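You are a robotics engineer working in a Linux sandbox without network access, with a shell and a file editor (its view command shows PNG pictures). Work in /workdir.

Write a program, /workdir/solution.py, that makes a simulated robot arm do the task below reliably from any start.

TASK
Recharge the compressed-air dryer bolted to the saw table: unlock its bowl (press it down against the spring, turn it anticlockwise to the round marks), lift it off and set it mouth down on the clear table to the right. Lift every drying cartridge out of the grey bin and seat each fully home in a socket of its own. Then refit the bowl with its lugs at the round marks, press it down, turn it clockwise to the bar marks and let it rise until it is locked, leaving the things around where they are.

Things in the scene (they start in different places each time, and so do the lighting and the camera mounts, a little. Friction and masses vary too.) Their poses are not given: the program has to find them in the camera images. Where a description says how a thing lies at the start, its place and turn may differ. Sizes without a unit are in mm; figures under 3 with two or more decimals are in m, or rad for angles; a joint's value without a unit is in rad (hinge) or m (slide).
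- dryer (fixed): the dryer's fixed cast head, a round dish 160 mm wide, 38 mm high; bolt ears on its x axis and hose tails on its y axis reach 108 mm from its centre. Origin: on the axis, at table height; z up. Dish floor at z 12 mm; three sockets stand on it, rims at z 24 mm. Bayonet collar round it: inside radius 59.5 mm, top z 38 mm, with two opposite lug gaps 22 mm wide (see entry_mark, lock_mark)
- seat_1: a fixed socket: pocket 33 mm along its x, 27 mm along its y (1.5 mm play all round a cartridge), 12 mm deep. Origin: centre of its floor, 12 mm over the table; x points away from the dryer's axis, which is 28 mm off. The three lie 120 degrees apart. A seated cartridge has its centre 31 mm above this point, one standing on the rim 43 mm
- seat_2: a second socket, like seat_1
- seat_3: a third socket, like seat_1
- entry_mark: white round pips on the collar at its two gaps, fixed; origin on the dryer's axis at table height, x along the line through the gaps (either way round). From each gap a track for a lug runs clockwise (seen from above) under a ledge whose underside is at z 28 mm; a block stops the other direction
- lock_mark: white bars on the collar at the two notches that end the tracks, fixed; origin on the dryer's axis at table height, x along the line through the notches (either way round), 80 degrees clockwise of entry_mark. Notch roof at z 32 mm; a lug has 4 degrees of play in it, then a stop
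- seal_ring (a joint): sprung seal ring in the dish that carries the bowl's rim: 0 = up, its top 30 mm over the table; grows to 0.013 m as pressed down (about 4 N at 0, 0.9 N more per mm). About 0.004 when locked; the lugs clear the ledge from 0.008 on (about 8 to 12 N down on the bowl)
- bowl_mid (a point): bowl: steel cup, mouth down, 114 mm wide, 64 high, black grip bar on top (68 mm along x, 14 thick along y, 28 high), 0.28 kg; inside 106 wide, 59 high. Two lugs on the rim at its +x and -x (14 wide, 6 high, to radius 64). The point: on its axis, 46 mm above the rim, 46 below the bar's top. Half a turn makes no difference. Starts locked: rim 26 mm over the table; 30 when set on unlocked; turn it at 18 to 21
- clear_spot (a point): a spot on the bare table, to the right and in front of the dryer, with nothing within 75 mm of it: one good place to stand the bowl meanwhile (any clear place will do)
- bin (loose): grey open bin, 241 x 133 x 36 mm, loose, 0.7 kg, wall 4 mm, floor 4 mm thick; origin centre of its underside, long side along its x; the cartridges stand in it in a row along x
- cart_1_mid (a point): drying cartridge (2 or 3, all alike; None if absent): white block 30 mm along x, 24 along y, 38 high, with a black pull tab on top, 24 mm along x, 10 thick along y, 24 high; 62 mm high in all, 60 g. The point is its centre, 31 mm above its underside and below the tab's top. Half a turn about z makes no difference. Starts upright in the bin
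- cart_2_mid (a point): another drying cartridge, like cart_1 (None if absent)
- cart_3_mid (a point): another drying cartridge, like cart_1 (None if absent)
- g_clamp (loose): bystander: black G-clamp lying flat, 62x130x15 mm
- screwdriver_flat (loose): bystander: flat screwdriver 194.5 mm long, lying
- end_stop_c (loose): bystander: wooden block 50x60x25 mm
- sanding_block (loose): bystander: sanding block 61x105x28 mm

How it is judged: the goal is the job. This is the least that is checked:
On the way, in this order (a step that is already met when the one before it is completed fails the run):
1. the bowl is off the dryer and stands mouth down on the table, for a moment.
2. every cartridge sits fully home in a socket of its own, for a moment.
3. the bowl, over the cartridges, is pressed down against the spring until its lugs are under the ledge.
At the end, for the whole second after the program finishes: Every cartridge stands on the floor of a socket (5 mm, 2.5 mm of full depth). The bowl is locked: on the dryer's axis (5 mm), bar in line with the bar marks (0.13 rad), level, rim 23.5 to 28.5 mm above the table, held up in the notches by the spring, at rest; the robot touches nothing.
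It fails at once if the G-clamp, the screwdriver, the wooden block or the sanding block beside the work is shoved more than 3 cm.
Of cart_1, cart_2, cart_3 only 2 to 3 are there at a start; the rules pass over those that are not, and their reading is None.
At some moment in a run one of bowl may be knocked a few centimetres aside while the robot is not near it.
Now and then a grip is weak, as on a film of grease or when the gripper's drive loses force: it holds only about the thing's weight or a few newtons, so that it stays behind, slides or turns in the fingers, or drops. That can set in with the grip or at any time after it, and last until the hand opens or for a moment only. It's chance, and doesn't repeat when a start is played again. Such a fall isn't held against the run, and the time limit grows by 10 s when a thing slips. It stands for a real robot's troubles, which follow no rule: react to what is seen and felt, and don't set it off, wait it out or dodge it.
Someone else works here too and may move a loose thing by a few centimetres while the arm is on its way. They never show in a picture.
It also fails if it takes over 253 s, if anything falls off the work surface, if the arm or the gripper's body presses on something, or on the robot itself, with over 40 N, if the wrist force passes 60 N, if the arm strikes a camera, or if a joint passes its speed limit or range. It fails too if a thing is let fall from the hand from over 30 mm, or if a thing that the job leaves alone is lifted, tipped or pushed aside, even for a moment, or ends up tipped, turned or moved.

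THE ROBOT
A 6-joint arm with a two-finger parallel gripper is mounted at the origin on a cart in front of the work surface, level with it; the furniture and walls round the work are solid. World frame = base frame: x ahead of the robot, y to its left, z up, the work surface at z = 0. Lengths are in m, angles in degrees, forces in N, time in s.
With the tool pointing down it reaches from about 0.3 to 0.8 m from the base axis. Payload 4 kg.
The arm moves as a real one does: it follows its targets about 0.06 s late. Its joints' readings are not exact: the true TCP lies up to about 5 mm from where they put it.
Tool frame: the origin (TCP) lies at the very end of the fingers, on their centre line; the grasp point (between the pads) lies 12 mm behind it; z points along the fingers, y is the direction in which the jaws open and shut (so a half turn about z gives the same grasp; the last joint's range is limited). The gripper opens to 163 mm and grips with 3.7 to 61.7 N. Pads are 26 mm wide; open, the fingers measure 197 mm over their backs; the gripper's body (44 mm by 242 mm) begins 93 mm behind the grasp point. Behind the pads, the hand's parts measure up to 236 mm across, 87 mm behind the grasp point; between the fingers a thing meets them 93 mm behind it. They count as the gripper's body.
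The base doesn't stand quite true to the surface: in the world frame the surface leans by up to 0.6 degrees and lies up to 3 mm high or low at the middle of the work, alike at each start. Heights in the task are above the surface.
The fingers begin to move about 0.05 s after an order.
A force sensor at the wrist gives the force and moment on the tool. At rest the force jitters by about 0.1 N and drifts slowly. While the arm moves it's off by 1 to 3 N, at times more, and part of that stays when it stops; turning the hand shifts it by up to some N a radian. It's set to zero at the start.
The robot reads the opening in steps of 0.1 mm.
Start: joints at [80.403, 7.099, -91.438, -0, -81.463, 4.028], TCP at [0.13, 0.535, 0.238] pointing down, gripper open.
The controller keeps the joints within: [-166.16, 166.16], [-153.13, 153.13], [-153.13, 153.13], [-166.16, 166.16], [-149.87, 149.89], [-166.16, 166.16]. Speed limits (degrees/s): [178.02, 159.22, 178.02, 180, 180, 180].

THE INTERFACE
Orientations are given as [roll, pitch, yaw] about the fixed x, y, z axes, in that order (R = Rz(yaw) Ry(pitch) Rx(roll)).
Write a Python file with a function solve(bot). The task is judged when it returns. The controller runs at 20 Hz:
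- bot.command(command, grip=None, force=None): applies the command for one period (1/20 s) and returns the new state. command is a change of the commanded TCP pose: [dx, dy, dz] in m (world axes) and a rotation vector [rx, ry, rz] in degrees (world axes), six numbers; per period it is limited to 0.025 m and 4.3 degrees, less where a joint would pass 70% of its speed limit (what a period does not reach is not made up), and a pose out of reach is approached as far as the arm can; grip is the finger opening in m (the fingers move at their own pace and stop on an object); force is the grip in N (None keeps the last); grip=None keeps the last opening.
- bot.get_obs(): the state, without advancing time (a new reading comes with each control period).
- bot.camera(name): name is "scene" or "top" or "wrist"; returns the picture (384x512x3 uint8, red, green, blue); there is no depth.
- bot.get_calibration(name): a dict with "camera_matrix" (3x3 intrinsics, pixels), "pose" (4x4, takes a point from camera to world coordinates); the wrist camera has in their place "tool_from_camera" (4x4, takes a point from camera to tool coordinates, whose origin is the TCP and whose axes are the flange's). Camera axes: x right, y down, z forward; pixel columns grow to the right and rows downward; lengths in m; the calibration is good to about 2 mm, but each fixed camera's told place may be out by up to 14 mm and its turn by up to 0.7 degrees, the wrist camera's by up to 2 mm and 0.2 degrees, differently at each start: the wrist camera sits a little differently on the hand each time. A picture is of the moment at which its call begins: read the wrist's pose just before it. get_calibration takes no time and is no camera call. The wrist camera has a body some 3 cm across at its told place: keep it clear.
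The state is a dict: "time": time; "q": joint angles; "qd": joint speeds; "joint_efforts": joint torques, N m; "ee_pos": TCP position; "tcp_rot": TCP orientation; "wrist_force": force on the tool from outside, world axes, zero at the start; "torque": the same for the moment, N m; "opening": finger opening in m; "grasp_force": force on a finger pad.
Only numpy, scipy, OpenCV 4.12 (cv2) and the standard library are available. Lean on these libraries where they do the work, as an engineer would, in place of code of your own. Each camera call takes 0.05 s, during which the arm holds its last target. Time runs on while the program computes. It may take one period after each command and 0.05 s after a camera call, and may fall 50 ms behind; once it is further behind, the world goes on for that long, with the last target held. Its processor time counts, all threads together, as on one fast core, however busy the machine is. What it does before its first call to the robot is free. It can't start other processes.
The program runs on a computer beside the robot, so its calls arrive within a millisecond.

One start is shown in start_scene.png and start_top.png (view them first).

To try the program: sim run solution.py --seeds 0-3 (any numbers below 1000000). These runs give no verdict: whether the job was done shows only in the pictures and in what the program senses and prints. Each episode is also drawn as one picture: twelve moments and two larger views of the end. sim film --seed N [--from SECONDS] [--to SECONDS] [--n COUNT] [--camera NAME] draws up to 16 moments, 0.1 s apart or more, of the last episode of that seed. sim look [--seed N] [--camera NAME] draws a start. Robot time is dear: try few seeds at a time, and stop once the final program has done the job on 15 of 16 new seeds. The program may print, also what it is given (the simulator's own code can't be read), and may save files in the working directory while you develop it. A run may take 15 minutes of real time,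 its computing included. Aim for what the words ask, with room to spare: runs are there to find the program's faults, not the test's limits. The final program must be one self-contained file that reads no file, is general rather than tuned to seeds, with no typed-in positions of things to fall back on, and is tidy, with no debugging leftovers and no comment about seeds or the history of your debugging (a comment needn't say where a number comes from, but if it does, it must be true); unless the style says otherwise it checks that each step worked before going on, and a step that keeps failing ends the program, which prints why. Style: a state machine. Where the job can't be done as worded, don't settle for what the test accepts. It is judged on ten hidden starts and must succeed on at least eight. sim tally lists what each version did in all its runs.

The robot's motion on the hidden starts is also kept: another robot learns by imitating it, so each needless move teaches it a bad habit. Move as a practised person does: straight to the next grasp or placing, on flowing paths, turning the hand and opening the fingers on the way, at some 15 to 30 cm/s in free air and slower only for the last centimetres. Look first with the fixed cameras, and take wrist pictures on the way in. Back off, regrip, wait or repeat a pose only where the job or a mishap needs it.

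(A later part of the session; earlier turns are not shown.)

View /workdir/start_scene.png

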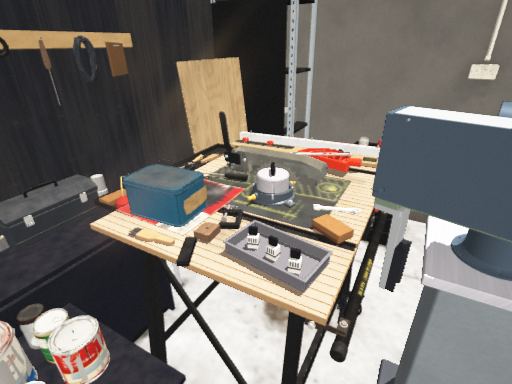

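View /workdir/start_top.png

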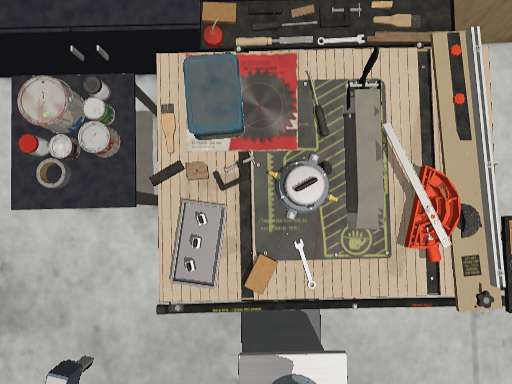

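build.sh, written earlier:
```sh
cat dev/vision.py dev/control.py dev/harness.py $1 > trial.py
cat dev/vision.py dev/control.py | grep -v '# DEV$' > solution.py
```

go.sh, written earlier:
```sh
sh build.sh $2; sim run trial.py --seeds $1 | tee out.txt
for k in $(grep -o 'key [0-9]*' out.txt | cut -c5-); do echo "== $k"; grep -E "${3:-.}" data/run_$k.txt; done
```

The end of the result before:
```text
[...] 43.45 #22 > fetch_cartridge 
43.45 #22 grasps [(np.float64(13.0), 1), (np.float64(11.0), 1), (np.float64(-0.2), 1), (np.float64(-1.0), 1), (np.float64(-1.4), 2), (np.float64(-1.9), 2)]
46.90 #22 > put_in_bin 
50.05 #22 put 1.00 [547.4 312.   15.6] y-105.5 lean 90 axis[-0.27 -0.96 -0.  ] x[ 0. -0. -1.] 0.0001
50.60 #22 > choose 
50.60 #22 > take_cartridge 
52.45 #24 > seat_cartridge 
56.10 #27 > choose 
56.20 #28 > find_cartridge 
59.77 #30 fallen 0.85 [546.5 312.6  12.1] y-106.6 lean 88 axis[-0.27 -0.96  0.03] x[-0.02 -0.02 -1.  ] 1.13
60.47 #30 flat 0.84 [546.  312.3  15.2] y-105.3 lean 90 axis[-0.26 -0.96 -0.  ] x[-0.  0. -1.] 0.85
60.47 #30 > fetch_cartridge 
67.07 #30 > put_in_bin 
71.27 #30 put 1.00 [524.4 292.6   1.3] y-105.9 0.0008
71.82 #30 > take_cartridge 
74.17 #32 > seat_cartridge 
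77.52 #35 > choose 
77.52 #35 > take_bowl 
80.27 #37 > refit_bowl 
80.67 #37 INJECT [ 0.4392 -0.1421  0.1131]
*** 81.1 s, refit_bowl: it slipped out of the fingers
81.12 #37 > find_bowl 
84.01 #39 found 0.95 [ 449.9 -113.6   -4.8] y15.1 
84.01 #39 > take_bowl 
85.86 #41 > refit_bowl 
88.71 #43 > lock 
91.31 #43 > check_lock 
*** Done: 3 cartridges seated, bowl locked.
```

```bash
cd /workdir && grep -h ' sockets' data/run_*.txt | awk '{print $4}' | sort -n | tr '\n' ' '; echo; sim tally | tail -4; python3 - <<'E'
p='dev/control.py'; s=open(p).read()
def rep(a,b,n=1):
    global s
    assert s.count(a)==n,(a,s.count(a)); s=s.replace(a,b)
# recovery
old=s[s.index("    def recover(self, failed):"):s.index("    # ------------------------------------------------------------ looking")]
rep(old,'''    def recover(self, failed):
        """The state to go to after a mishap. Nothing is let go in the air."""
        arm = self.arm
        arm.brake()
        self.retries += 1
        if failed in (self.survey, self.choose, self.find_cartridge, self.find_bowl):
            return failed
        if failed in (self.unlock, self.lock):
            return self.regrip
        if arm.held_width:
            if failed == self.seat_cartridge and self.retries > 3:
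                return self.put_in_bin
            if failed == self.refit_bowl and self.retries > 1:
                return self.park_bowl
            return failed
        if failed in (self.take_cartridge, self.fetch_cartridge):
            self.strays.append(middle(self.cartridge))
            return self.find_cartridge
        if failed in (self.seat_cartridge, self.put_in_bin):
            left_behind = gap(arm.place, self.cartridge[:3, 3]) < 0.06 and in_bin(self.bin, arm.place)
            if left_behind and failed == self.seat_cartridge:
                return self.take_cartridge
            self.strays.append(arm.place)
            return self.find_cartridge
        if failed in (self.park_bowl, self.refit_bowl):
            self.bowl = frame(arm.place * (1, 1, 0) + (0, 0, RIM_LOOSE))
        return self.find_bowl

''')
rep('''            self.bowl = self.dryer @ frame((0, 0, RIM_LOOSE))
            arm.release(BOWL_JAWS)
            arm.rise(self.bowl_top(), self.bowl_top() + 0.01)
            return self.grip_on_dryer
        self.held[2, 3] = min(self.table + RIM_LOOSE - touched, -CUP_HEIGHT)
        return self.lock
''','''            return self.regrip
        self.held[2, 3] = min(self.table + RIM_LOOSE - touched, -CUP_HEIGHT)
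        return self.lock

    def regrip(self):
        """Let go of the bowl on the dryer and draw back far enough to see it."""
        arm = self.arm
        self.bowl = frame(self.dryer[:3, 3] + (0, 0, RIM_LOCKED), yaw_of(arm.pose))
        arm.release(BOWL_JAWS)
        arm.rise(self.bowl_top(), self.bowl_top() + 0.012)
        return self.grip_on_dryer
''')
rep('''    A Mishap leads through recover() to find_bowl, or to find_cartridge, from where a toppled
    cartridge is stood up again by fetch_cartridge and put_in_bin.''','''    A Mishap leads through recover() to another try, to regrip, to find_bowl or to find_cartridge,
    from where a toppled cartridge is stood up again by fetch_cartridge and put_in_bin.''')
# slide while pressing; lighter grip while rising
rep('''            if abs(yaw_of(arm.pose) - yaw) < 1.2:
                return
''','''            if abs(yaw_of(arm.pose) - yaw) < 1.2:
                self.held[2, 3] = max(self.held[2, 3], self.table + RIM_TURNING - low)
                return
''')
rep('''        arm.up.goal[0], arm.up.speed = self.hand_height(rim + 0.02), speed
''','''        arm.up.goal[0], arm.up.speed, arm.grip_force = self.hand_height(rim + 0.02), speed, CARRYING_GRIP
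''')
rep('''        arm.grip_force, self.recharged = CARRYING_GRIP, False
        clear = OVER_CARTRIDGES if self.seated else COLLAR_TOP + 0.016
        self.lift(BOWL, clear - 0.012, clear)
''','''        self.recharged = False
        clear = OVER_CARTRIDGES if self.seated else COLLAR_TOP + 0.016
        self.lift(BOWL, clear - 0.018, clear)
        self.see_held(self.look_wrist(), BOWL)    # it may have lagged behind the fingers
        self.lift(BOWL, clear - 0.012, clear)
''')
# sockets
rep("        self.socket_turn = None           # from the round marks to the first socket\n","        self.socket_turn = 0.0            # from the round marks to the first socket\n        self.sockets_seen = set()         # the cameras that have shown that turn\n")
old=s[s.index("    def see_sockets("):s.index("    def see_held(")]
rep(old,'''    def see_sockets(self, view, camera):
        """Find how the empty sockets are turned, once with each camera."""
        if self.seated or camera in self.sockets_seen:
            return
        guesses = [self.dryer @ frame(yaw=turn) for turn in range(0, 120, 10)]
        rough = slide(view, SOCKETS, guesses, 0.004, 0.7 if camera == "top" else 2)
        match = best_fit(view, SOCKETS, rough[:1], (2, 2, 0.2, *LEVEL, 5), (3, 2))
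        note("sockets", match, None, round(rough[0].score, 2))  # DEV
        if match.score > 0.4:
            self.socket_turn = nearest_turn(yaw_of(match.pose) - yaw_of(self.dryer), self.socket_turn, 120)
            self.sockets_seen |= {camera, "top"}

''')
rep('''        if self.socket_turn is None:
            self.arm.step()
            self.see_sockets(view, 0.7)
''','''        self.arm.step()
        self.see_sockets(view, "top")
''')
rep('''            if not self.seated and not sockets_checked:
                self.see_sockets(view, 2)
                sockets_checked.append(True)
            return self.see_dryer(view)

        sockets_checked = []
''','''            self.see_sockets(view, "wrist")
            return self.see_dryer(view)

''')
rep('''            _, axis, hand, width, opening = grasps[3 * self.mishaps["fetch_cartridge"] % len(grasps)]
''','''            grasps = [grasp for grasp in grasps if grasp[0] > grasps[0][0] - 4 * MM]
            _, axis, hand, width, opening = grasps[self.mishaps["fetch_cartridge"] % len(grasps)]
''')
rep("self.table + 0.042), 0.02, touch=4.0)","self.table + 0.04), 0.014, touch=4.0)")
open(p,'w').write(s)
E
sh build.sh; python3 -m py_compile solution.py && awk 'length>120{print FILENAME":"NR": "length": "$0}' solution.py; wc -l solution.py; python3 -m pyflakes solution.py 2>&1 | head
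```

```text
0.47 0.49 0.51 0.58 0.64 0.66 0.66 0.66 0.67 0.67 0.68 0.69 0.70 0.70 0.73 0.74 0.77 0.82 0.83 0.83 0.92 
version 8, trial.py: 3 runs, on seeds 5-7; peak wrist force 47 N, highest fall 718 mm, largest shift of a thing to be left alone 2 mm
version 9, trial.py: 3 runs, on seeds 1-3; peak wrist force 60 N, highest fall 44 mm, largest shift of a thing to be left alone 46 mm
version 10, trial.py: 2 runs, on seeds 1-2; peak wrist force 36 N, highest fall 45 mm, largest shift of a thing to be left alone 1 mm
The program as it stands hasn't run.
solution.py:1393: 129:         walls = np.vstack([top(range(-120, 121, 5), (-66, -62, 62, 66), 36), top((-120, -116, 116, 120), range(-65, 66, 5), 36)])
solution.py:1403: 125:         ways = [(0, at, 0.03, 0.012) for at in (0.012, 0.02, 0.028)] + [(1, at, 0.024, 0.015) for at in (0.012, 0.02, 0.028)]
solution.py:1411: 125:                 hand = frame(centre, self.arm.yaw_for(np.degrees(np.arctan2(jaw[1], jaw[0])) - 90)) @ frame((sideways, 0, 0))
solution.py:1456: 123:         self.lift(CARTRIDGE, OVER_CARTRIDGES - 0.01 if gap(arm.place, self.dryer[:3, 3]) < 0.14 else 0.04, OVER_CARTRIDGES)
solution.py:1464: 125:                     key=lambda spot: min([0.08] + [gap(spot, other) for other in taken]) - 0.05 * gap(spot, self.bin[:3, 3]))
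1482 solution.py
```

```bash
cd /workdir && python3 - <<'E'
from dev.u import *
ims=[]
for k in ('5076','5380','9027'):
    d=pickle.load(open(f'data/inj2/run_{k}.pkl','rb')); tops=[p for p in d['pics'] if p['cam']=='top']
    for p in (tops[0],tops[1],tops[-1]):
        im=cv2.resize(p['img'][100:330,130:430],None,fx=2,fy=2,interpolation=cv2.INTER_CUBIC); cv2.putText(im,f"{k} {p['obs']['time']:.1f}",(5,18),0,.6,(255,0,0),2); ims.append(im)
save('v.png',grid(ims,3))
E
```

View /workdir/v.png

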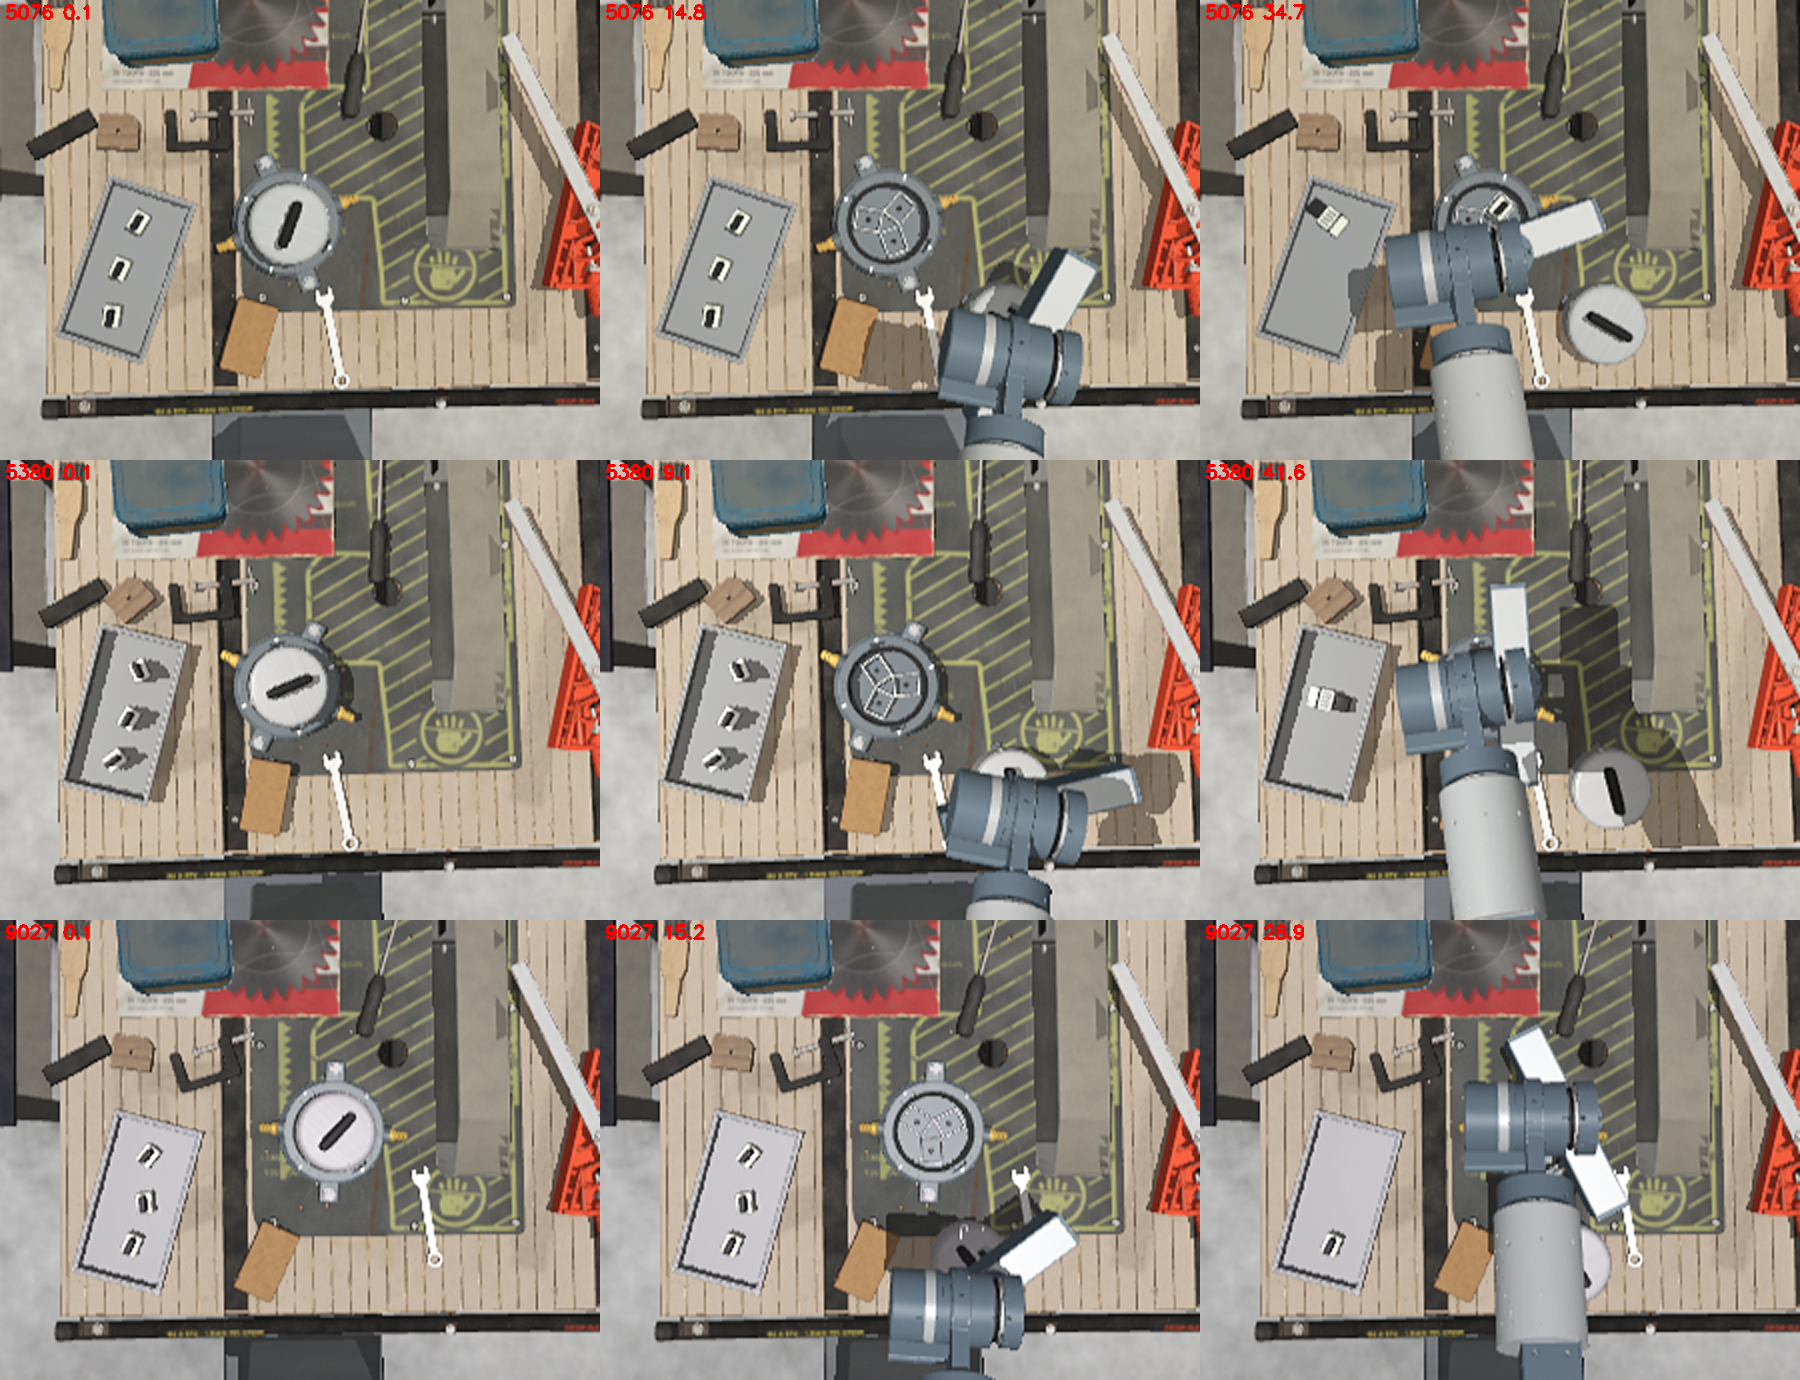

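```bash
cd /workdir && python3 - <<'E'
import cv2,numpy as np
ims=[cv2.imread(f'pics/film_20_{k}.png') for k in (1,2,3)]
print([i.shape for i in ims])
h=ims[0].shape[0]
cv2.imwrite('v.png',np.vstack([i[int(h*0.6):] for i in ims]))
E
```

View /workdir/v.png

```text
[(1125, 1200, 3), (1125, 1200, 3), (1125, 1200, 3)]
```

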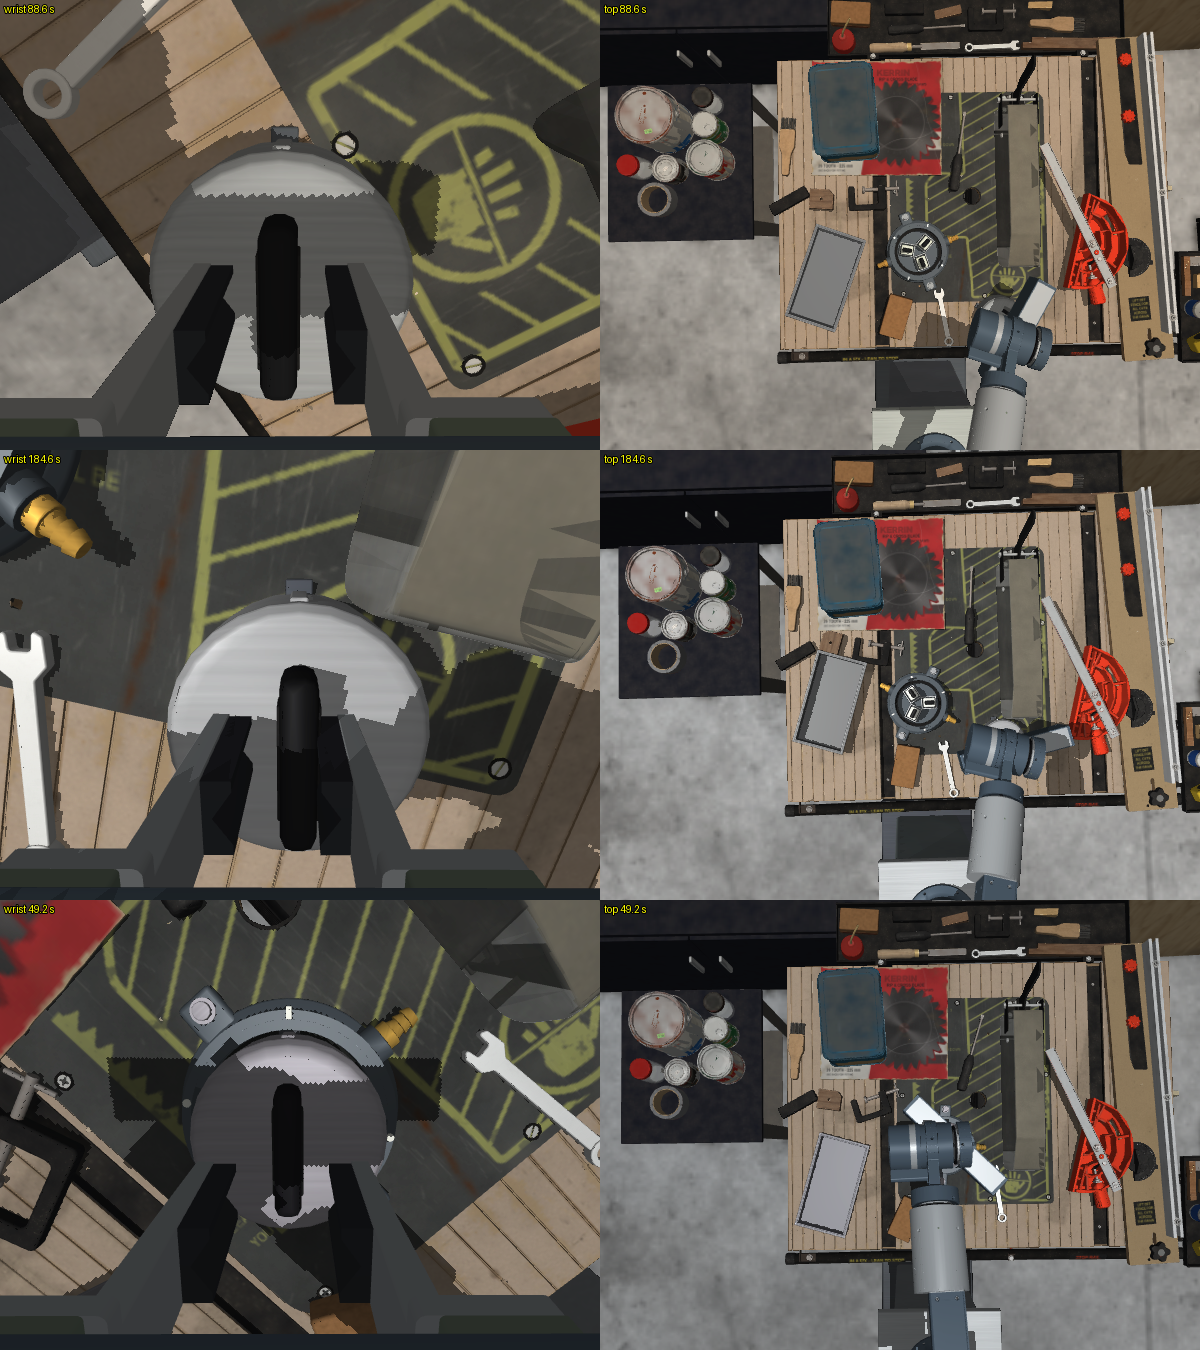

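```bash
cd /workdir && python3 - <<'E'
from dev.u import *
d=pickle.load(open('data/inj2/run_5380.pkl','rb'))
print('\n'.join(n for n in d['notes'] if 146<float(n.split()[0] if n[0]!='*' else 0)<158))
for sp,o,g,f in d['log']:
    F=o['wrist_force']
    if o['time']>41 and o['time']<158 and (np.hypot(*F[:2])>5.5 or 151<o['time']<154.6 and int(round(o['time']*20))%3==0):
        H=handpose(o); print('%.2f'%o['time'],(H[:3,3]*1000).round(),'yaw %.0f lean %.0f'%(yaw_of(H),lean_of(H)),F.round(1),'op %.0f'%(o['opening']*1000))
E
cp data/inj2/run_5380.pkl data/run_x.pkl; python3 sh.py x:47,48,49,50,51,52,53,54; rm data/run_x.pkl
```

View /workdir/v2.png

```text
146.72 #48 > put_in_bin 
150.78 #48 put 1.00 [525.3 293.9   2.8] y-15.3 0.0022
151.32 #48 > take_cartridge 
151.43 #49 cartridge 0.81 [526.3 298.7   1.3] y-15.9 d[1.  4.8 0.5] -0.6 
152.18 #49 CATCH place 
153.12 #50 cartridge 0.80 [526.2 299.4   0.1] y-15.9 d[-0.1  0.7 -1.2] -0.0 
153.93 #50 > seat_cartridge 
155.03 #51 held 0.00 [  0.4  -0.  -38.7] y-0.0 d[ 0.2 -0.   0. ] -0.0 
155.03 #51 dryer 0.74 [556.2  46.6  -3.2] y12.6 d[ 0.7 -1.3  0. ] -0.0 
155.62 #52 held 0.00 [  0.4   0.  -38.6] y0.0 d[0. 0. 0.] 0.0 
155.62 #52 dryer 0.77 [555.6  47.6  -3.2] y12.6 d[-0.7  1.   0. ] 0.1 
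156.72 #52 seat -0.0006 [-0.0001 -0.0002] [-1.802  -1.5334 12.0061]
157.22 #53 seated 0.88 [579.3  62.4   7.3] y32.6 d[ 0.1 -0.3 -1.5] 0.2 
157.22 #53 > choose 
157.22 #53 > take_bowl 
49.17 [542. 289.   1.] yaw 74 lean 0 [-6.7 -2.7 35.6] op 42
49.22 [542. 289.   1.] yaw 74 lean 0 [-6.8 -3.4 38.7] op 42
49.27 [542. 289.   1.] yaw 74 lean 0 [-5.7  0.7 19. ] op 38
59.04 [527. 302.   1.] yaw 76 lean 0 [-7.  -3.9 39.1] op 42
59.09 [527. 302.   1.] yaw 76 lean 0 [-6.5 -3.8 39.7] op 42
59.14 [526. 302.   1.] yaw 76 lean 0 [-5.7  0.7 18.9] op 38
68.66 [526. 297.   1.] yaw 73 lean 0 [-6.1 -3.2 34.9] op 42
68.71 [526. 297.   1.] yaw 73 lean 0 [-6.8  1.2 20.5] op 38
78.47 [527. 299.   1.] yaw 75 lean 0 [-7.5 -2.5 38.5] op 43
78.52 [527. 299.   1.] yaw 75 lean 0 [-7.4 -2.6 39.8] op 43
78.57 [527. 299.   1.] yaw 75 lean 0 [-5.5  0.6 18.9] op 38
88.02 [527. 300.   1.] yaw 73 lean 0 [-4.9 -4.4 34.1] op 42
88.07 [526. 300.   1.] yaw 73 lean 0 [-6.6  1.5 21.1] op 38
97.43 [527. 299.   1.] yaw 73 lean 0 [-5.  -2.6 17.9] op 42
97.48 [527. 299.   1.] yaw 73 lean 0 [-6.2 -3.1 35.4] op 42
97.53 [526. 299.   1.] yaw 73 lean 0 [-8.3  1.9 21.5] op 38
107.29 [527. 301.   1.] yaw 75 lean 0 [-5.5 -2.7 17.6] op 42
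107.34 [527. 301.   1.] yaw 75 lean 0 [-6.1 -3.2 35.6] op 42
107.39 [526. 301.   1.] yaw 75 lean 0 [-7.4  1.9 20.7] op 38
117.13 [527. 300.   1.] yaw 73 lean 0 [-5.9 -3.1 32.7] op 42
117.18 [527. 300.   1.] yaw 73 lean 0 [-6.5  1.5 20.8] op 38
117.23 [527. 300.   1.] yaw 73 lean 0 [-7.3 -0.5 16.9] op 30
127.02 [527. 299.   1.] yaw 73 lean 0 [-5.9 -3.4 34.6] op 42
127.07 [526. 299.   1.] yaw 73 lean 0 [-16.1   5.8  24.5] op 38
127.12 [526. 299.   1.] yaw 73 lean 0 [-9.1  3.  15.3] op 30
127.17 [526. 299.   1.] yaw 73 lean 0 [-6.6  2.  13.7] op 30
127.22 [526. 299.   1.] yaw 73 lean 0 [-6.3  1.9 13.3] op 30
136.55 [527. 300.   1.] yaw 74 lean 0 [-5.9 -3.1 34.5] op 42
136.60 [526. 299.   1.] yaw 74 lean 0 [-15.6   5.9  24.1] op 38
136.65 [526. 299.   1.] yaw 74 lean 0 [-8.7  2.6 15. ] op 30
136.70 [526. 299.   1.] yaw 74 lean 0 [-7.2  2.3 13.7] op 30
136.75 [526. 299.   1.] yaw 74 lean 0 [-7.2  2.2 13.5] op 30
151.18 [525. 295.  37.] yaw 75 lean 42 [-1.  -0.4 -0.8] op 48
151.22 [525. 295.  48.] yaw 75 lean 42 [-0.2 -0.2 -1.3] op 48
151.47 [526. 297. 107.] yaw 73 lean 41 [-2.  -0.3  0.3] op 38
151.53 [527. 298. 114.] yaw 72 lean 40 [-0.2  0.7 -1. ] op 35
151.78 [527. 300. 136.] yaw 62 lean 33 [ 0.9 -0.9  0.5] op 34
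151.82 [526. 299. 138.] yaw 60 lean 31 [-1.7  0.5  1.5] op 34
152.07 [526. 299. 141.] yaw 49 lean 23 [-0.1  0.   0.7] op 34
152.12 [526. 299. 141.] yaw 46 lean 21 [-0.3 -0.7 -0.6] op 34
152.38 [526. 298. 135.] yaw 31 lean 12 [-0.6 -0.2 -1. ] op 34
152.43 [525. 298. 134.] yaw 28 lean 11 [-0.5 -0.1 -0.9] op 34
152.68 [526. 298. 124.] yaw 11 lean 4 [-0.1 -0.6 -0.2] op 34
152.72 [526. 299. 122.] yaw 8 lean 3 [-0.9 -1.1  0. ] op 34
152.97 [526. 299. 107.] yaw -7 lean 1 [-1.9 -0.2  0.3] op 34
153.03 [526. 299. 104.] yaw -9 lean 1 [-0.5  1.5  0.3] op 34
153.28 [528. 300.  87.] yaw -15 lean 1 [-0.2 -0.5  0.6] op 34
153.32 [527. 300.  80.] yaw -15 lean 0 [-0.5 -1.   0.7] op 34
153.57 [526. 299.  50.] yaw -16 lean 0 [-0.8 -0.4  0.3] op 34
153.62 [526. 299.  46.] yaw -16 lean 0 [-0.2 -0.1  0.3] op 34
153.88 [526. 298.  39.] yaw -16 lean 0 [-0.8 -0.1  0.2] op 13
153.93 [526. 298.  39.] yaw -16 lean 0 [-1.3 -0.3  2.1] op 10
154.18 [523. 297.  53.] yaw -16 lean 1 [-1.4 -0.7 -1.2] op 10
154.22 [523. 297.  63.] yaw -16 lean 1 [ 0.6 -0.9 -0.8] op 10
154.47 [534. 275. 109.] yaw -6 lean 0 [ 0.3  1.8 -0.3] op 10
154.53 [537. 264. 114.] yaw -3 lean 1 [ 0.   1.9 -1.6] op 10
```

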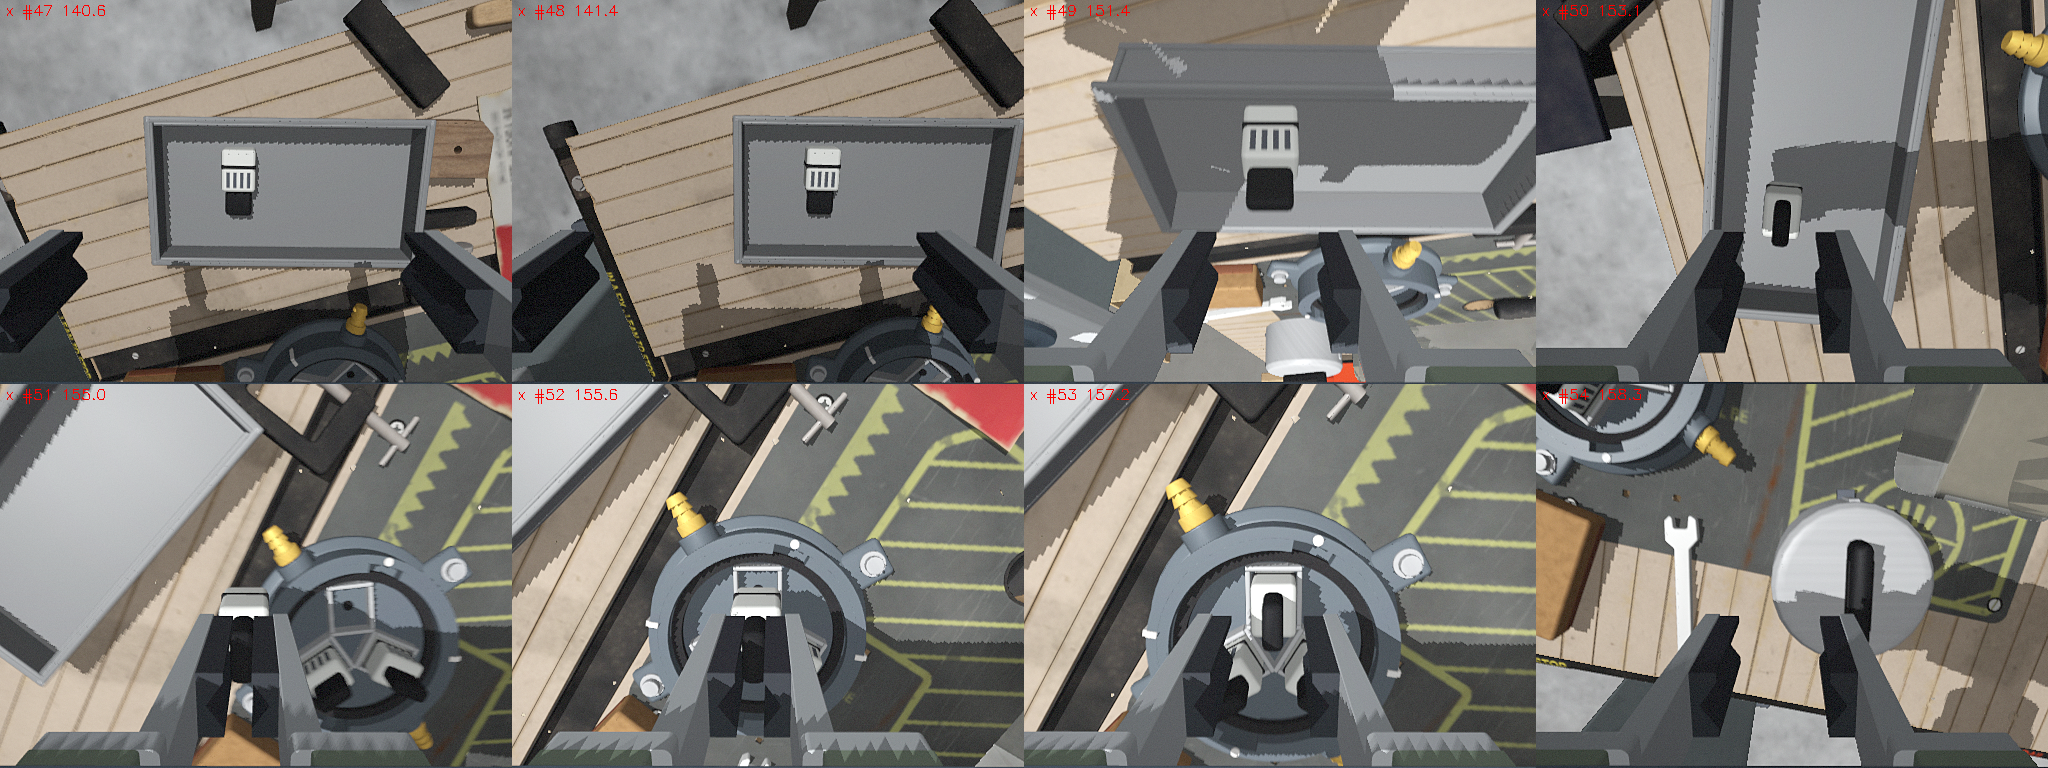

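```bash
cd /workdir && python3 - <<'E'
p='dev/control.py'; s=open(p).read()
def rep(a,b,n=1):
    global s
    assert s.count(a)==n,(a,s.count(a)); s=s.replace(a,b)
rep('''    def close(self, width, force, tolerance=3 * MM):''','''    def straddle(self, grasp, slow_from, creep, too_high):
        """Lower the open fingers round a thing; they ease off whatever their tips land on."""
        touched = self.lower(grasp, slow_from, creep, touch=5.0)
        if touched:
            self.up.stop_at(touched + 2 * MM)
            self.step()
            if touched > too_high:
                raise Mishap("the fingertips met something on the way down")

    def close(self, width, force, tolerance=3 * MM):''')
rep('''        touched = arm.lower(grasp, grasp + 2 * MM, 0.02, touch=4.0)
        if touched and touched > grasp + 8 * MM:
            raise Mishap("the fingers met the bar")
''','''        arm.straddle(grasp, grasp + 2 * MM, 0.02, grasp + 8 * MM)
''')
rep('''        touched = arm.lower(grasp + MM, grasp + 2 * MM, 0.03, touch=6.0)
        if touched and touched > grasp + 8 * MM:
            raise Mishap("the fingers met something")
''','''        arm.straddle(grasp + MM, grasp + 2 * MM, 0.03, grasp + 8 * MM)
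''')
rep('''        touched = arm.lower(hand[2, 3], max(hand[2, 3] + 0.02, self.table + 0.04), 0.014, touch=4.0)
        if touched and touched > middle(pose)[2] + 0.01:
            raise Mishap("the fingers can't get down beside the cartridge")
''','''        arm.straddle(hand[2, 3], max(hand[2, 3] + 0.02, self.table + 0.04), 0.014, middle(pose)[2] + 0.012)
''')
old=s[s.index("    def obstacles(self):"):s.index("    def lies_ready(self):")]
rep(old,'''    def obstacles(self):
        """Points on top of the known things that the fingers could land on."""
        def top(xs, ys, z):
            return np.array([(x, y, z) for x in xs for y in ys]) * MM

        cartridge = np.vstack([top(range(-15, 16, 5), range(-12, 13, 6), 38), top(range(-12, 13, 6), (-5, 5), 62)])
        walls = np.vstack([top(range(-120, 121, 5), (-66, -62, 62, 66), 36),
                           top((-120, -116, 116, 120), range(-65, 66, 5), 36)])
        dish = lathe([(r, 24) for r in (12, 24, 36, 46)] + [(52, 30), (60, 38), (70, 38), (80, 38)], sides=72)
        others = self.waiting + [self.socket(number) for number in self.seated]
        return np.vstack([apply(moved_to(self.bin, (*self.bin[:2, 3], self.table)), walls), apply(self.dryer, dish)]
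                         + [apply(pose, cartridge) for pose in others])

    def grasps_from_above(self):
        """Ways to grip the toppled cartridge with the hand upright, the deepest grip first."""
        pose, obstacles, grasps = self.cartridge, self.obstacles(), []
        floor = max(apply(pose, points_of(CARTRIDGE))[:, 2].min(), self.table + BIN_FLOOR)
        for axis, at, width, above in CARTRIDGE_GRIPS:
            jaw, centre = pose[:3, axis], apply(pose, (0, 0, at))
            if abs(jaw[2]) > 0.72:
                continue
            opening = width + 2 * above * abs(jaw[2]) + 0.012
            yaw = self.arm.yaw_for(np.degrees(np.arctan2(jaw[1], jaw[0])) - 90)
            for sideways in (0, -0.005, 0.005):
                hand = frame(centre, yaw) @ frame((sideways, 0, 0))
                x, y, _ = np.abs(apply(np.linalg.inv(hand), obstacles)).T
                under = (x < 0.0145) & (y > width / 2 - MM) & (y < opening / 2 + 0.019)
                hand[2, 3] = max(centre[2] - 0.009, obstacles[under, 2].max(initial=floor) + 3 * MM)
                merit = min(centre[2] + above - hand[2, 3], 0.014) - 0.008 * abs(jaw[2]) - 0.003 * (axis == 2)
                merit -= 0.1 * (abs(at - 0.022) + abs(sideways))
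                grasps.append((merit, axis, hand, width, opening))
        return sorted(grasps, key=lambda grasp: -grasp[0])

''')
rep('''MAX_MISHAPS, MAX_VISITS''','''# Grips on a toppled cartridge: its axis between the jaws, the place along it, width, half height.
CARTRIDGE_GRIPS = ([(0, at, 0.03, 0.012) for at in (0.012, 0.02, 0.028)]
                   + [(1, at, 0.024, 0.015) for at in (0.012, 0.02, 0.028)]
                   + [(0, 0.052, 0.024, 0.005), (1, 0.052, 0.01, 0.012), (2, 0.031, 0.062, 0.005)])
MAX_MISHAPS, MAX_VISITS''')
rep('''        self.lift(CARTRIDGE, OVER_CARTRIDGES - 0.01 if gap(arm.place, self.dryer[:3, 3]) < 0.14 else 0.04, OVER_CARTRIDGES)
''','''        near_dryer = gap(arm.place, self.dryer[:3, 3]) < 0.14
        self.lift(CARTRIDGE, OVER_CARTRIDGES - 0.01 if near_dryer else 0.04, OVER_CARTRIDGES)
''')
rep('''        place = max((apply(self.bin, (x, 0, 0)) for x in np.linspace(-0.065, 0.065, 9)),
                    key=lambda spot: min([0.08] + [gap(spot, other) for other in taken]) - 0.05 * gap(spot, self.bin[:3, 3]))
''','''        places = [apply(self.bin, (x, 0, 0)) for x in sorted(np.linspace(-0.065, 0.065, 9), key=abs)]
        place = max(places, key=lambda spot: min([0.08] + [gap(spot, other) for other in taken]))
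''')
open(p,'w').write(s)
E
cat > scen.json <<'E'
{"3847": [["unlock",1,"yaw>-40",14],["seat_cartridge",1,"True",3],["seat_cartridge",3,"d<0.19 and z>0.1",6],["lock",1,"yaw<-40",14]]}
E
sh go.sh 4 dev/inj.py; sim tally | tail -2
```

```text
seed 4: ran (77.51 s, 3.26 s of it while the program computed)
  peaks (forces smoothed over 0.04 s; joint_speed as a share of its limit): {'wrist_N': 27.13, 'joint_speed': 0.62}
  printed:
    key 3847
    5.6 s, unlock: the bowl doesn't turn with the hand
    18.2 s, seat_cartridge: the cartridge met the socket's rim
    19.8 s, seat_cartridge: the cartridge met the socket's rim
    20.6 s, seat_cartridge: it slipped out of the fingers
    71.7 s, lock: the bowl doesn't turn with the hand
    Done: 3 cartridges seated, bowl locked.
seed 4 drawn, picture: /workdir/pics/film_23_4.png
1 run
== 3847
 0.00 #-1 > survey 
 0.17 #0 survey 0.84 [588.6  10.9  26. ] y133.0 3 [ 0.3966 -0.1271  0.    ] 0.1013
 0.17 #0 > grip_on_dryer 
 2.57 #1 pads 0.97 [-0.1  0.9 -2.1] y0.0 
 2.57 #1 bowl 0.72 [602.1   3.   25.1] y133.6 d[13.5 -7.9 -0.9] 0.6 
 2.57 #1 marks 0.38 [601.8   3.1  -0.9] y32.0 d[-0.3  0.1 -0. ] -1.6 
 2.92 #2 bowl 0.76 [599.6   5.3  23. ] y133.6 d[-2.5  2.3 -2.1] -0.0 
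 2.92 #2 marks 0.83 [599.9   5.6  -3. ] y32.7 d[0.3 0.2 0. ] -0.8 
 3.22 #3 bowl 0.89 [599.5   5.2  22.5] y133.5 d[-0.1 -0.1 -0.5] -0.0 
 3.22 #3 marks 0.80 [599.9   5.4  -3.5] y32.8 d[0.4 0.2 0. ] -0.8 
 4.17 #3 table -0.0034 -0.0035
 4.42 #3 > unlock 
 4.77 #3 pressed 0.0001 13.6599
 5.52 #3 INJECT [0.6001 0.0056 0.0797]
*** 5.6 s, unlock: the bowl doesn't turn with the hand
 5.62 #3 > regrip 
 6.57 #3 > grip_on_dryer 
 6.67 #4 bowl 0.82 [601.3   5.9  20.8] y20.6 d[ 1.4  0.5 -1.8] 16.7 
 6.87 #5 bowl 0.89 [599.8   5.4  18.7] y20.6 d[-1.5 -0.5 -2.1] -0.0 
 8.02 #5 > unlock 
 8.32 #5 pressed -0.001 15.9902
 9.27 #5 > park_bowl 
 9.37 #6 held 0.00 [ -0.2   0.  -63. ] y0.0 d[ 0.2  0.  -0. ] 0.0 
10.67 #7 held 0.00 [ -0.2   0.  -63.1] y0.0 d[ 0.  0. -0.] 0.0 
11.67 #7 parked 1.00 [ 407.7 -132.8   -3.6] y32.8 11.32
11.82 #7 > choose 
11.92 #8 bin 0.73 [503.1 266.   -0. ] y-7.4 [0.75, 0.63, 0.61]
11.97 #8 sockets 0.74 [601.9   1.8  -3.4] y52.1 0.5
12.07 #8 > take_cartridge 
13.47 #9 cartridge 0.87 [430.8 266.3   0.5] y161.5 d[-8.5  0.4 -0.1] -3.5 
14.07 #10 cartridge 0.90 [431.1 266.2  -0.7] y161.6 d[ 0.3 -0.1 -1.3] 0.2 
15.02 #10 > seat_cartridge 
15.02 #10 INJECT [0.4311 0.2663 0.0419]
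16.27 #11 held 1.00 [  4.2   0.9 -52.8] y0.0 lean 0 axis[-0.01  0.    1.  ] x[1.   0.   0.01] d[  4.1   0.9 -10.2] 0.0 
16.32 #11 sockets 0.76 [600.1   5.9  -3.4] y52.5 0.87
16.32 #11 dryer 0.77 [600.1   5.9  -3.4] y32.8 d[ 0.1  0.5 -0. ] 0.1 
16.92 #12 held 1.00 [  4.2   1.  -53. ] y0.0 lean 1 axis[-0.01  0.    1.  ] x[1.   0.   0.01] d[ 0.1  1.  -0.1] 0.0 
16.92 #12 dryer 0.79 [599.8   5.4  -3.4] y32.8 d[-0.3 -0.4 -0. ] -0.0 
18.17 #12 seat 0.0133 [0.0003 0.0001] [-2.7625 -2.9128 23.577 ]
*** 18.2 s, seat_cartridge: the cartridge met the socket's rim
18.17 #12 > seat_cartridge 
18.47 #13 held 1.00 [  4.1   1.  -53.4] y0.0 lean 1 axis[-0.01  0.    1.  ] x[1.   0.   0.01] d[-0.2  1.  -0.4] 0.0 
18.47 #13 dryer 0.73 [599.8   5.3  -3.4] y32.8 d[ 0.  -0.1 -0. ] -0.1 
19.77 #13 seat 0.0131 [ 0.0002 -0.0001] [-2.5585 -1.0003 14.5034]
*** 19.8 s, seat_cartridge: the cartridge met the socket's rim
19.77 #13 > seat_cartridge 
20.07 #14 held 0.00 [  4.1   0.  -53.4] y0.0 lean 1 axis[-0.01  0.    1.  ] x[1.   0.   0.01] d[ 0.  0. -0.] 0.0 
20.07 #14 dryer 0.74 [599.8   5.3  -3.4] y32.7 d[-0. -0.  0.] -0.0 
20.12 #14 INJECT [0.568  0.0088 0.1058]
*** 20.6 s, seat_cartridge: it slipped out of the fingers
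20.57 #14 > find_cartridge 
22.57 #16 inspect 0.44 [617.2  26.5   8.7] y52.9 lean 2 axis[-0.03  0.03  1.  ] x[ 0.6  0.8 -0. ] 
22.57 #16 inspect 0.46 [572.8  10.2   6.6] y172.2 lean 2 axis[ 0.01 -0.03  1.  ] x[-0.99  0.13  0.01] 
22.57 #16 inspect 0.53 [611.  -18.9   5.6] y-67.4 lean 1 axis[-0.01  0.    1.  ] x[ 0.38 -0.92  0.01] 
23.51 #16 fallen 0.85 [570.3  11.2  30.6] y-7.5 lean 82 axis[ 0.04 -0.99  0.14] x[ 0.99  0.01 -0.17] 1.15
23.72 #16 fallen 0.69 [618.1 -38.   19.7] y-90.3 lean 66 axis[-0.91  0.01  0.4 ] x[-0.01 -1.    0.  ] 0.92
23.88 #16 fallen 0.53 [672.6 164.6  17.4] y111.3 lean 145 axis[ 0.53  0.22 -0.82] x[-0.4   0.92 -0.01] 0.87
24.06 #16 fallen 0.58 [696.6  99.7  20.8] y114.6 lean 142 axis[ 0.57  0.25 -0.78] x[-0.39  0.92  0.01] 0.85
24.23 #16 fallen 0.62 [666.1 -47.   -3.9] y-61.0 lean 107 axis[ 0.48 -0.83 -0.29] x[-0.17  0.24 -0.96] 0.85
24.23 #16 flat 0.58 [572.   11.9  32.9] y-0.5 lean 90 axis[-0.01 -1.    0.  ] x[ 1.   -0.01 -0.  ] 0.85
24.23 #16 > fetch_cartridge 
24.23 #16 grasps [(np.float64(6.9), 0), (np.float64(6.4), 0), (np.float64(6.4), 0), (np.float64(6.2), 0), (np.float64(5.7), 0), (np.float64(5.7), 0)]
27.98 #16 > put_in_bin 
32.48 #16 put 1.00 [435.7 249.5  12.5] y172.6 lean 90 axis[0.13 0.99 0.  ] x[-0.99  0.13 -0.  ] 0.0007
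33.02 #16 > choose 
33.02 #16 > take_cartridge 
33.38 #17 cartridge 0.82 [499.4 263.2   0.6] y29.0 d[-7.4  1.3 -0. ] 14.0 
34.02 #18 cartridge 0.84 [499.1 263.1  -0.3] y30.0 d[-0.2 -0.1 -0.9] 1.0 
34.92 #18 > seat_cartridge 
36.08 #19 held 0.00 [  0.7   0.  -43.3] y0.0 d[0.4 0.  0. ] 0.0 
36.08 #19 dryer 0.62 [600.1   5.4  -3.4] y32.7 d[ 0.4  0.1 -0. ] -0.1 
36.67 #20 held 0.00 [  2.   -0.  -43.3] y-0.0 d[ 1.3 -0.  -0. ] -0.0 
36.67 #20 dryer 0.69 [599.9   4.9  -3.4] y32.7 d[-0.3 -0.5  0. ] -0.0 
38.38 #20 seat 0.0031 [0.0003 0.0002] [-3.5824  0.4991 30.6619]
38.83 #21 seated 0.94 [616.1  26.2   8. ] y52.3 d[-0.8 -0.9 -0.7] -0.1 
38.83 #21 > choose 
38.92 #22 bin 0.72 [503.1 265.8  -0. ] y-7.4 [0.63]
38.98 #22 > take_cartridge 
39.77 #23 cartridge 0.69 [562.9 254.9   0.3] y18.1 d[-7.7  2.8 -0.3] 18.1 
40.42 #24 cartridge 0.88 [563.6 254.3  -0.2] y18.3 d[ 0.6 -0.5 -0.5] 0.1 
41.38 #24 > seat_cartridge 
42.48 #25 held 0.00 [  0.3   0.  -42.6] y0.0 d[0.3 0.  0. ] 0.0 
42.48 #25 dryer 0.61 [600.2   5.4  -3.4] y32.7 d[ 0.3  0.5 -0. ] 0.0 
43.08 #26 held 0.00 [  0.3   0.  -42.6] y0.0 d[-0.1  0.   0. ] 0.0 
43.08 #26 dryer 0.72 [599.7   5.4  -3.4] y32.7 d[-0.4  0.  -0. ] 0.0 
44.42 #26 seat -0.0012 [ 0.     -0.0001] [-2.146   1.2364 15.7507]
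44.88 #27 seated 0.88 [571.4   9.    6.7] y172.7 d[-0.6 -0.  -1.9] 0.2 
44.88 #27 > choose 
44.98 #28 bin 0.75 [503.1 265.8  -0. ] y-7.4 []
45.02 #28 > find_cartridge 
48.67 #30 fallen 0.96 [435.4 251.   12.1] y171.7 lean 90 axis[0.12 0.99 0.  ] x[-0.99  0.12 -0.02] 1.08
48.81 #30 fallen 0.65 [393.4 305.8  21.3] y84.7 lean 97 axis[ 0.99 -0.11 -0.11] x[0.12 0.99 0.02] 0.87
48.95 #30 fallen 0.31 [532.4 373.8  60.2] y85.8 lean 96 axis[ 0.06  0.99 -0.1 ] x[ 0.01 -0.1  -0.99] 0.83
49.10 #30 fallen 0.43 [501.4 338.6   5.8] y-178.2 lean 90 axis[-1.   -0.04 -0.  ] x[-0.    0.01 -1.  ] 0.82
49.26 #30 fallen 0.40 [442.8 205.1  25.3] y-3.1 lean 86 axis[1.   0.02 0.07] x[ 0.07 -0.07 -0.99] 0.79
49.26 #30 flat 0.95 [435.5 251.   12.3] y173.0 lean 90 axis[ 0.12  0.99 -0.  ] x[-0.99  0.12 -0.  ] 0.96
49.26 #30 > fetch_cartridge 
53.81 #30 > put_in_bin 
57.91 #30 put 1.00 [502.9 266.4   3.2] y172.6 0.0028
58.46 #30 > take_cartridge 
58.56 #31 cartridge 0.92 [503.1 267.    0.6] y172.6 d[0.2 0.6 0. ] 0.0 
60.31 #32 cartridge 0.88 [501.2 265.8  -0.3] y172.6 d[-1.9 -1.2 -0.9] -0.0 
61.21 #32 > seat_cartridge 
62.51 #33 held 0.00 [  1.2   0.  -43.2] y0.0 d[ 0.8  0.  -0. ] 0.0 
62.51 #33 dryer 0.91 [600.2   5.5  -3.4] y32.8 d[ 0.5  0.1 -0. ] 0.0 
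63.11 #34 held 0.00 [  0.8   0.  -43.2] y0.0 d[-0.4  0.   0. ] 0.0 
63.11 #34 dryer 0.73 [600.1   5.3  -3.4] y32.8 d[-0.1 -0.2  0. ] -0.0 
64.46 #34 seat -0.0006 [-0.0002  0.0003] [-0.3482  0.3469 16.5442]
64.91 #35 seated 0.96 [610.6 -19.6   6.6] y-67.1 d[-0.3  1.  -2. ] 0.4 
64.91 #35 > choose 
64.91 #35 > take_bowl 
66.11 #36 bowl 0.94 [ 405.6 -129.1   -3.8] y33.4 d[-2.1  3.7 -0.2] 0.6 
66.51 #37 bowl 0.90 [ 405.6 -129.2   -3.8] y33.3 d[ 0.  -0.1  0.1] -0.1 
67.56 #37 > refit_bowl 
68.66 #38 held 0.00 [ -0.4   0.  -68.2] y0.0 d[-0.4  0.  -0. ] 0.0 
68.66 #38 dryer 0.86 [599.5   5.9  -3.4] y32.8 d[-0.6  0.6 -0. ] 0.1 
69.26 #39 held 0.00 [ -0.3  -0.  -68.3] y0.0 d[ 0.1 -0.  -0. ] 0.0 
69.26 #39 dryer 0.88 [599.8   5.2  -3.4] y32.8 d[ 0.3 -0.7  0. ] -0.1 
70.36 #39 seal 0.0013
70.36 #39 > lock 
70.86 #39 pressed 0.0048 12.7148
71.61 #39 INJECT [0.6007 0.0055 0.0839]
*** 71.7 s, lock: the bowl doesn't turn with the hand
71.71 #39 > regrip 
72.61 #39 > grip_on_dryer 
72.71 #40 bowl 0.77 [599.4   5.   19.9] y-33.0 d[-0.5 -0.2 -2.7] -15.4 
72.91 #41 bowl 0.90 [598.7   5.7  18.4] y-33.1 d[-0.6  0.8 -1.5] -0.0 
74.06 #41 > lock 
74.31 #41 pressed -0.0001 14.0796
75.41 #41 > check_lock 
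75.86 #42 locked 0.89 [599.    5.5  22.6] y-46.8 d[-0.8  0.4 -0. ] 0.4 
*** Done: 3 cartridges seated, bowl locked.
version 11, trial.py: 1 runs, on seeds 4; peak wrist force 27 N, highest fall 18 mm, largest shift of a thing to be left alone 0 mm
The program as it stands hasn't run.
```

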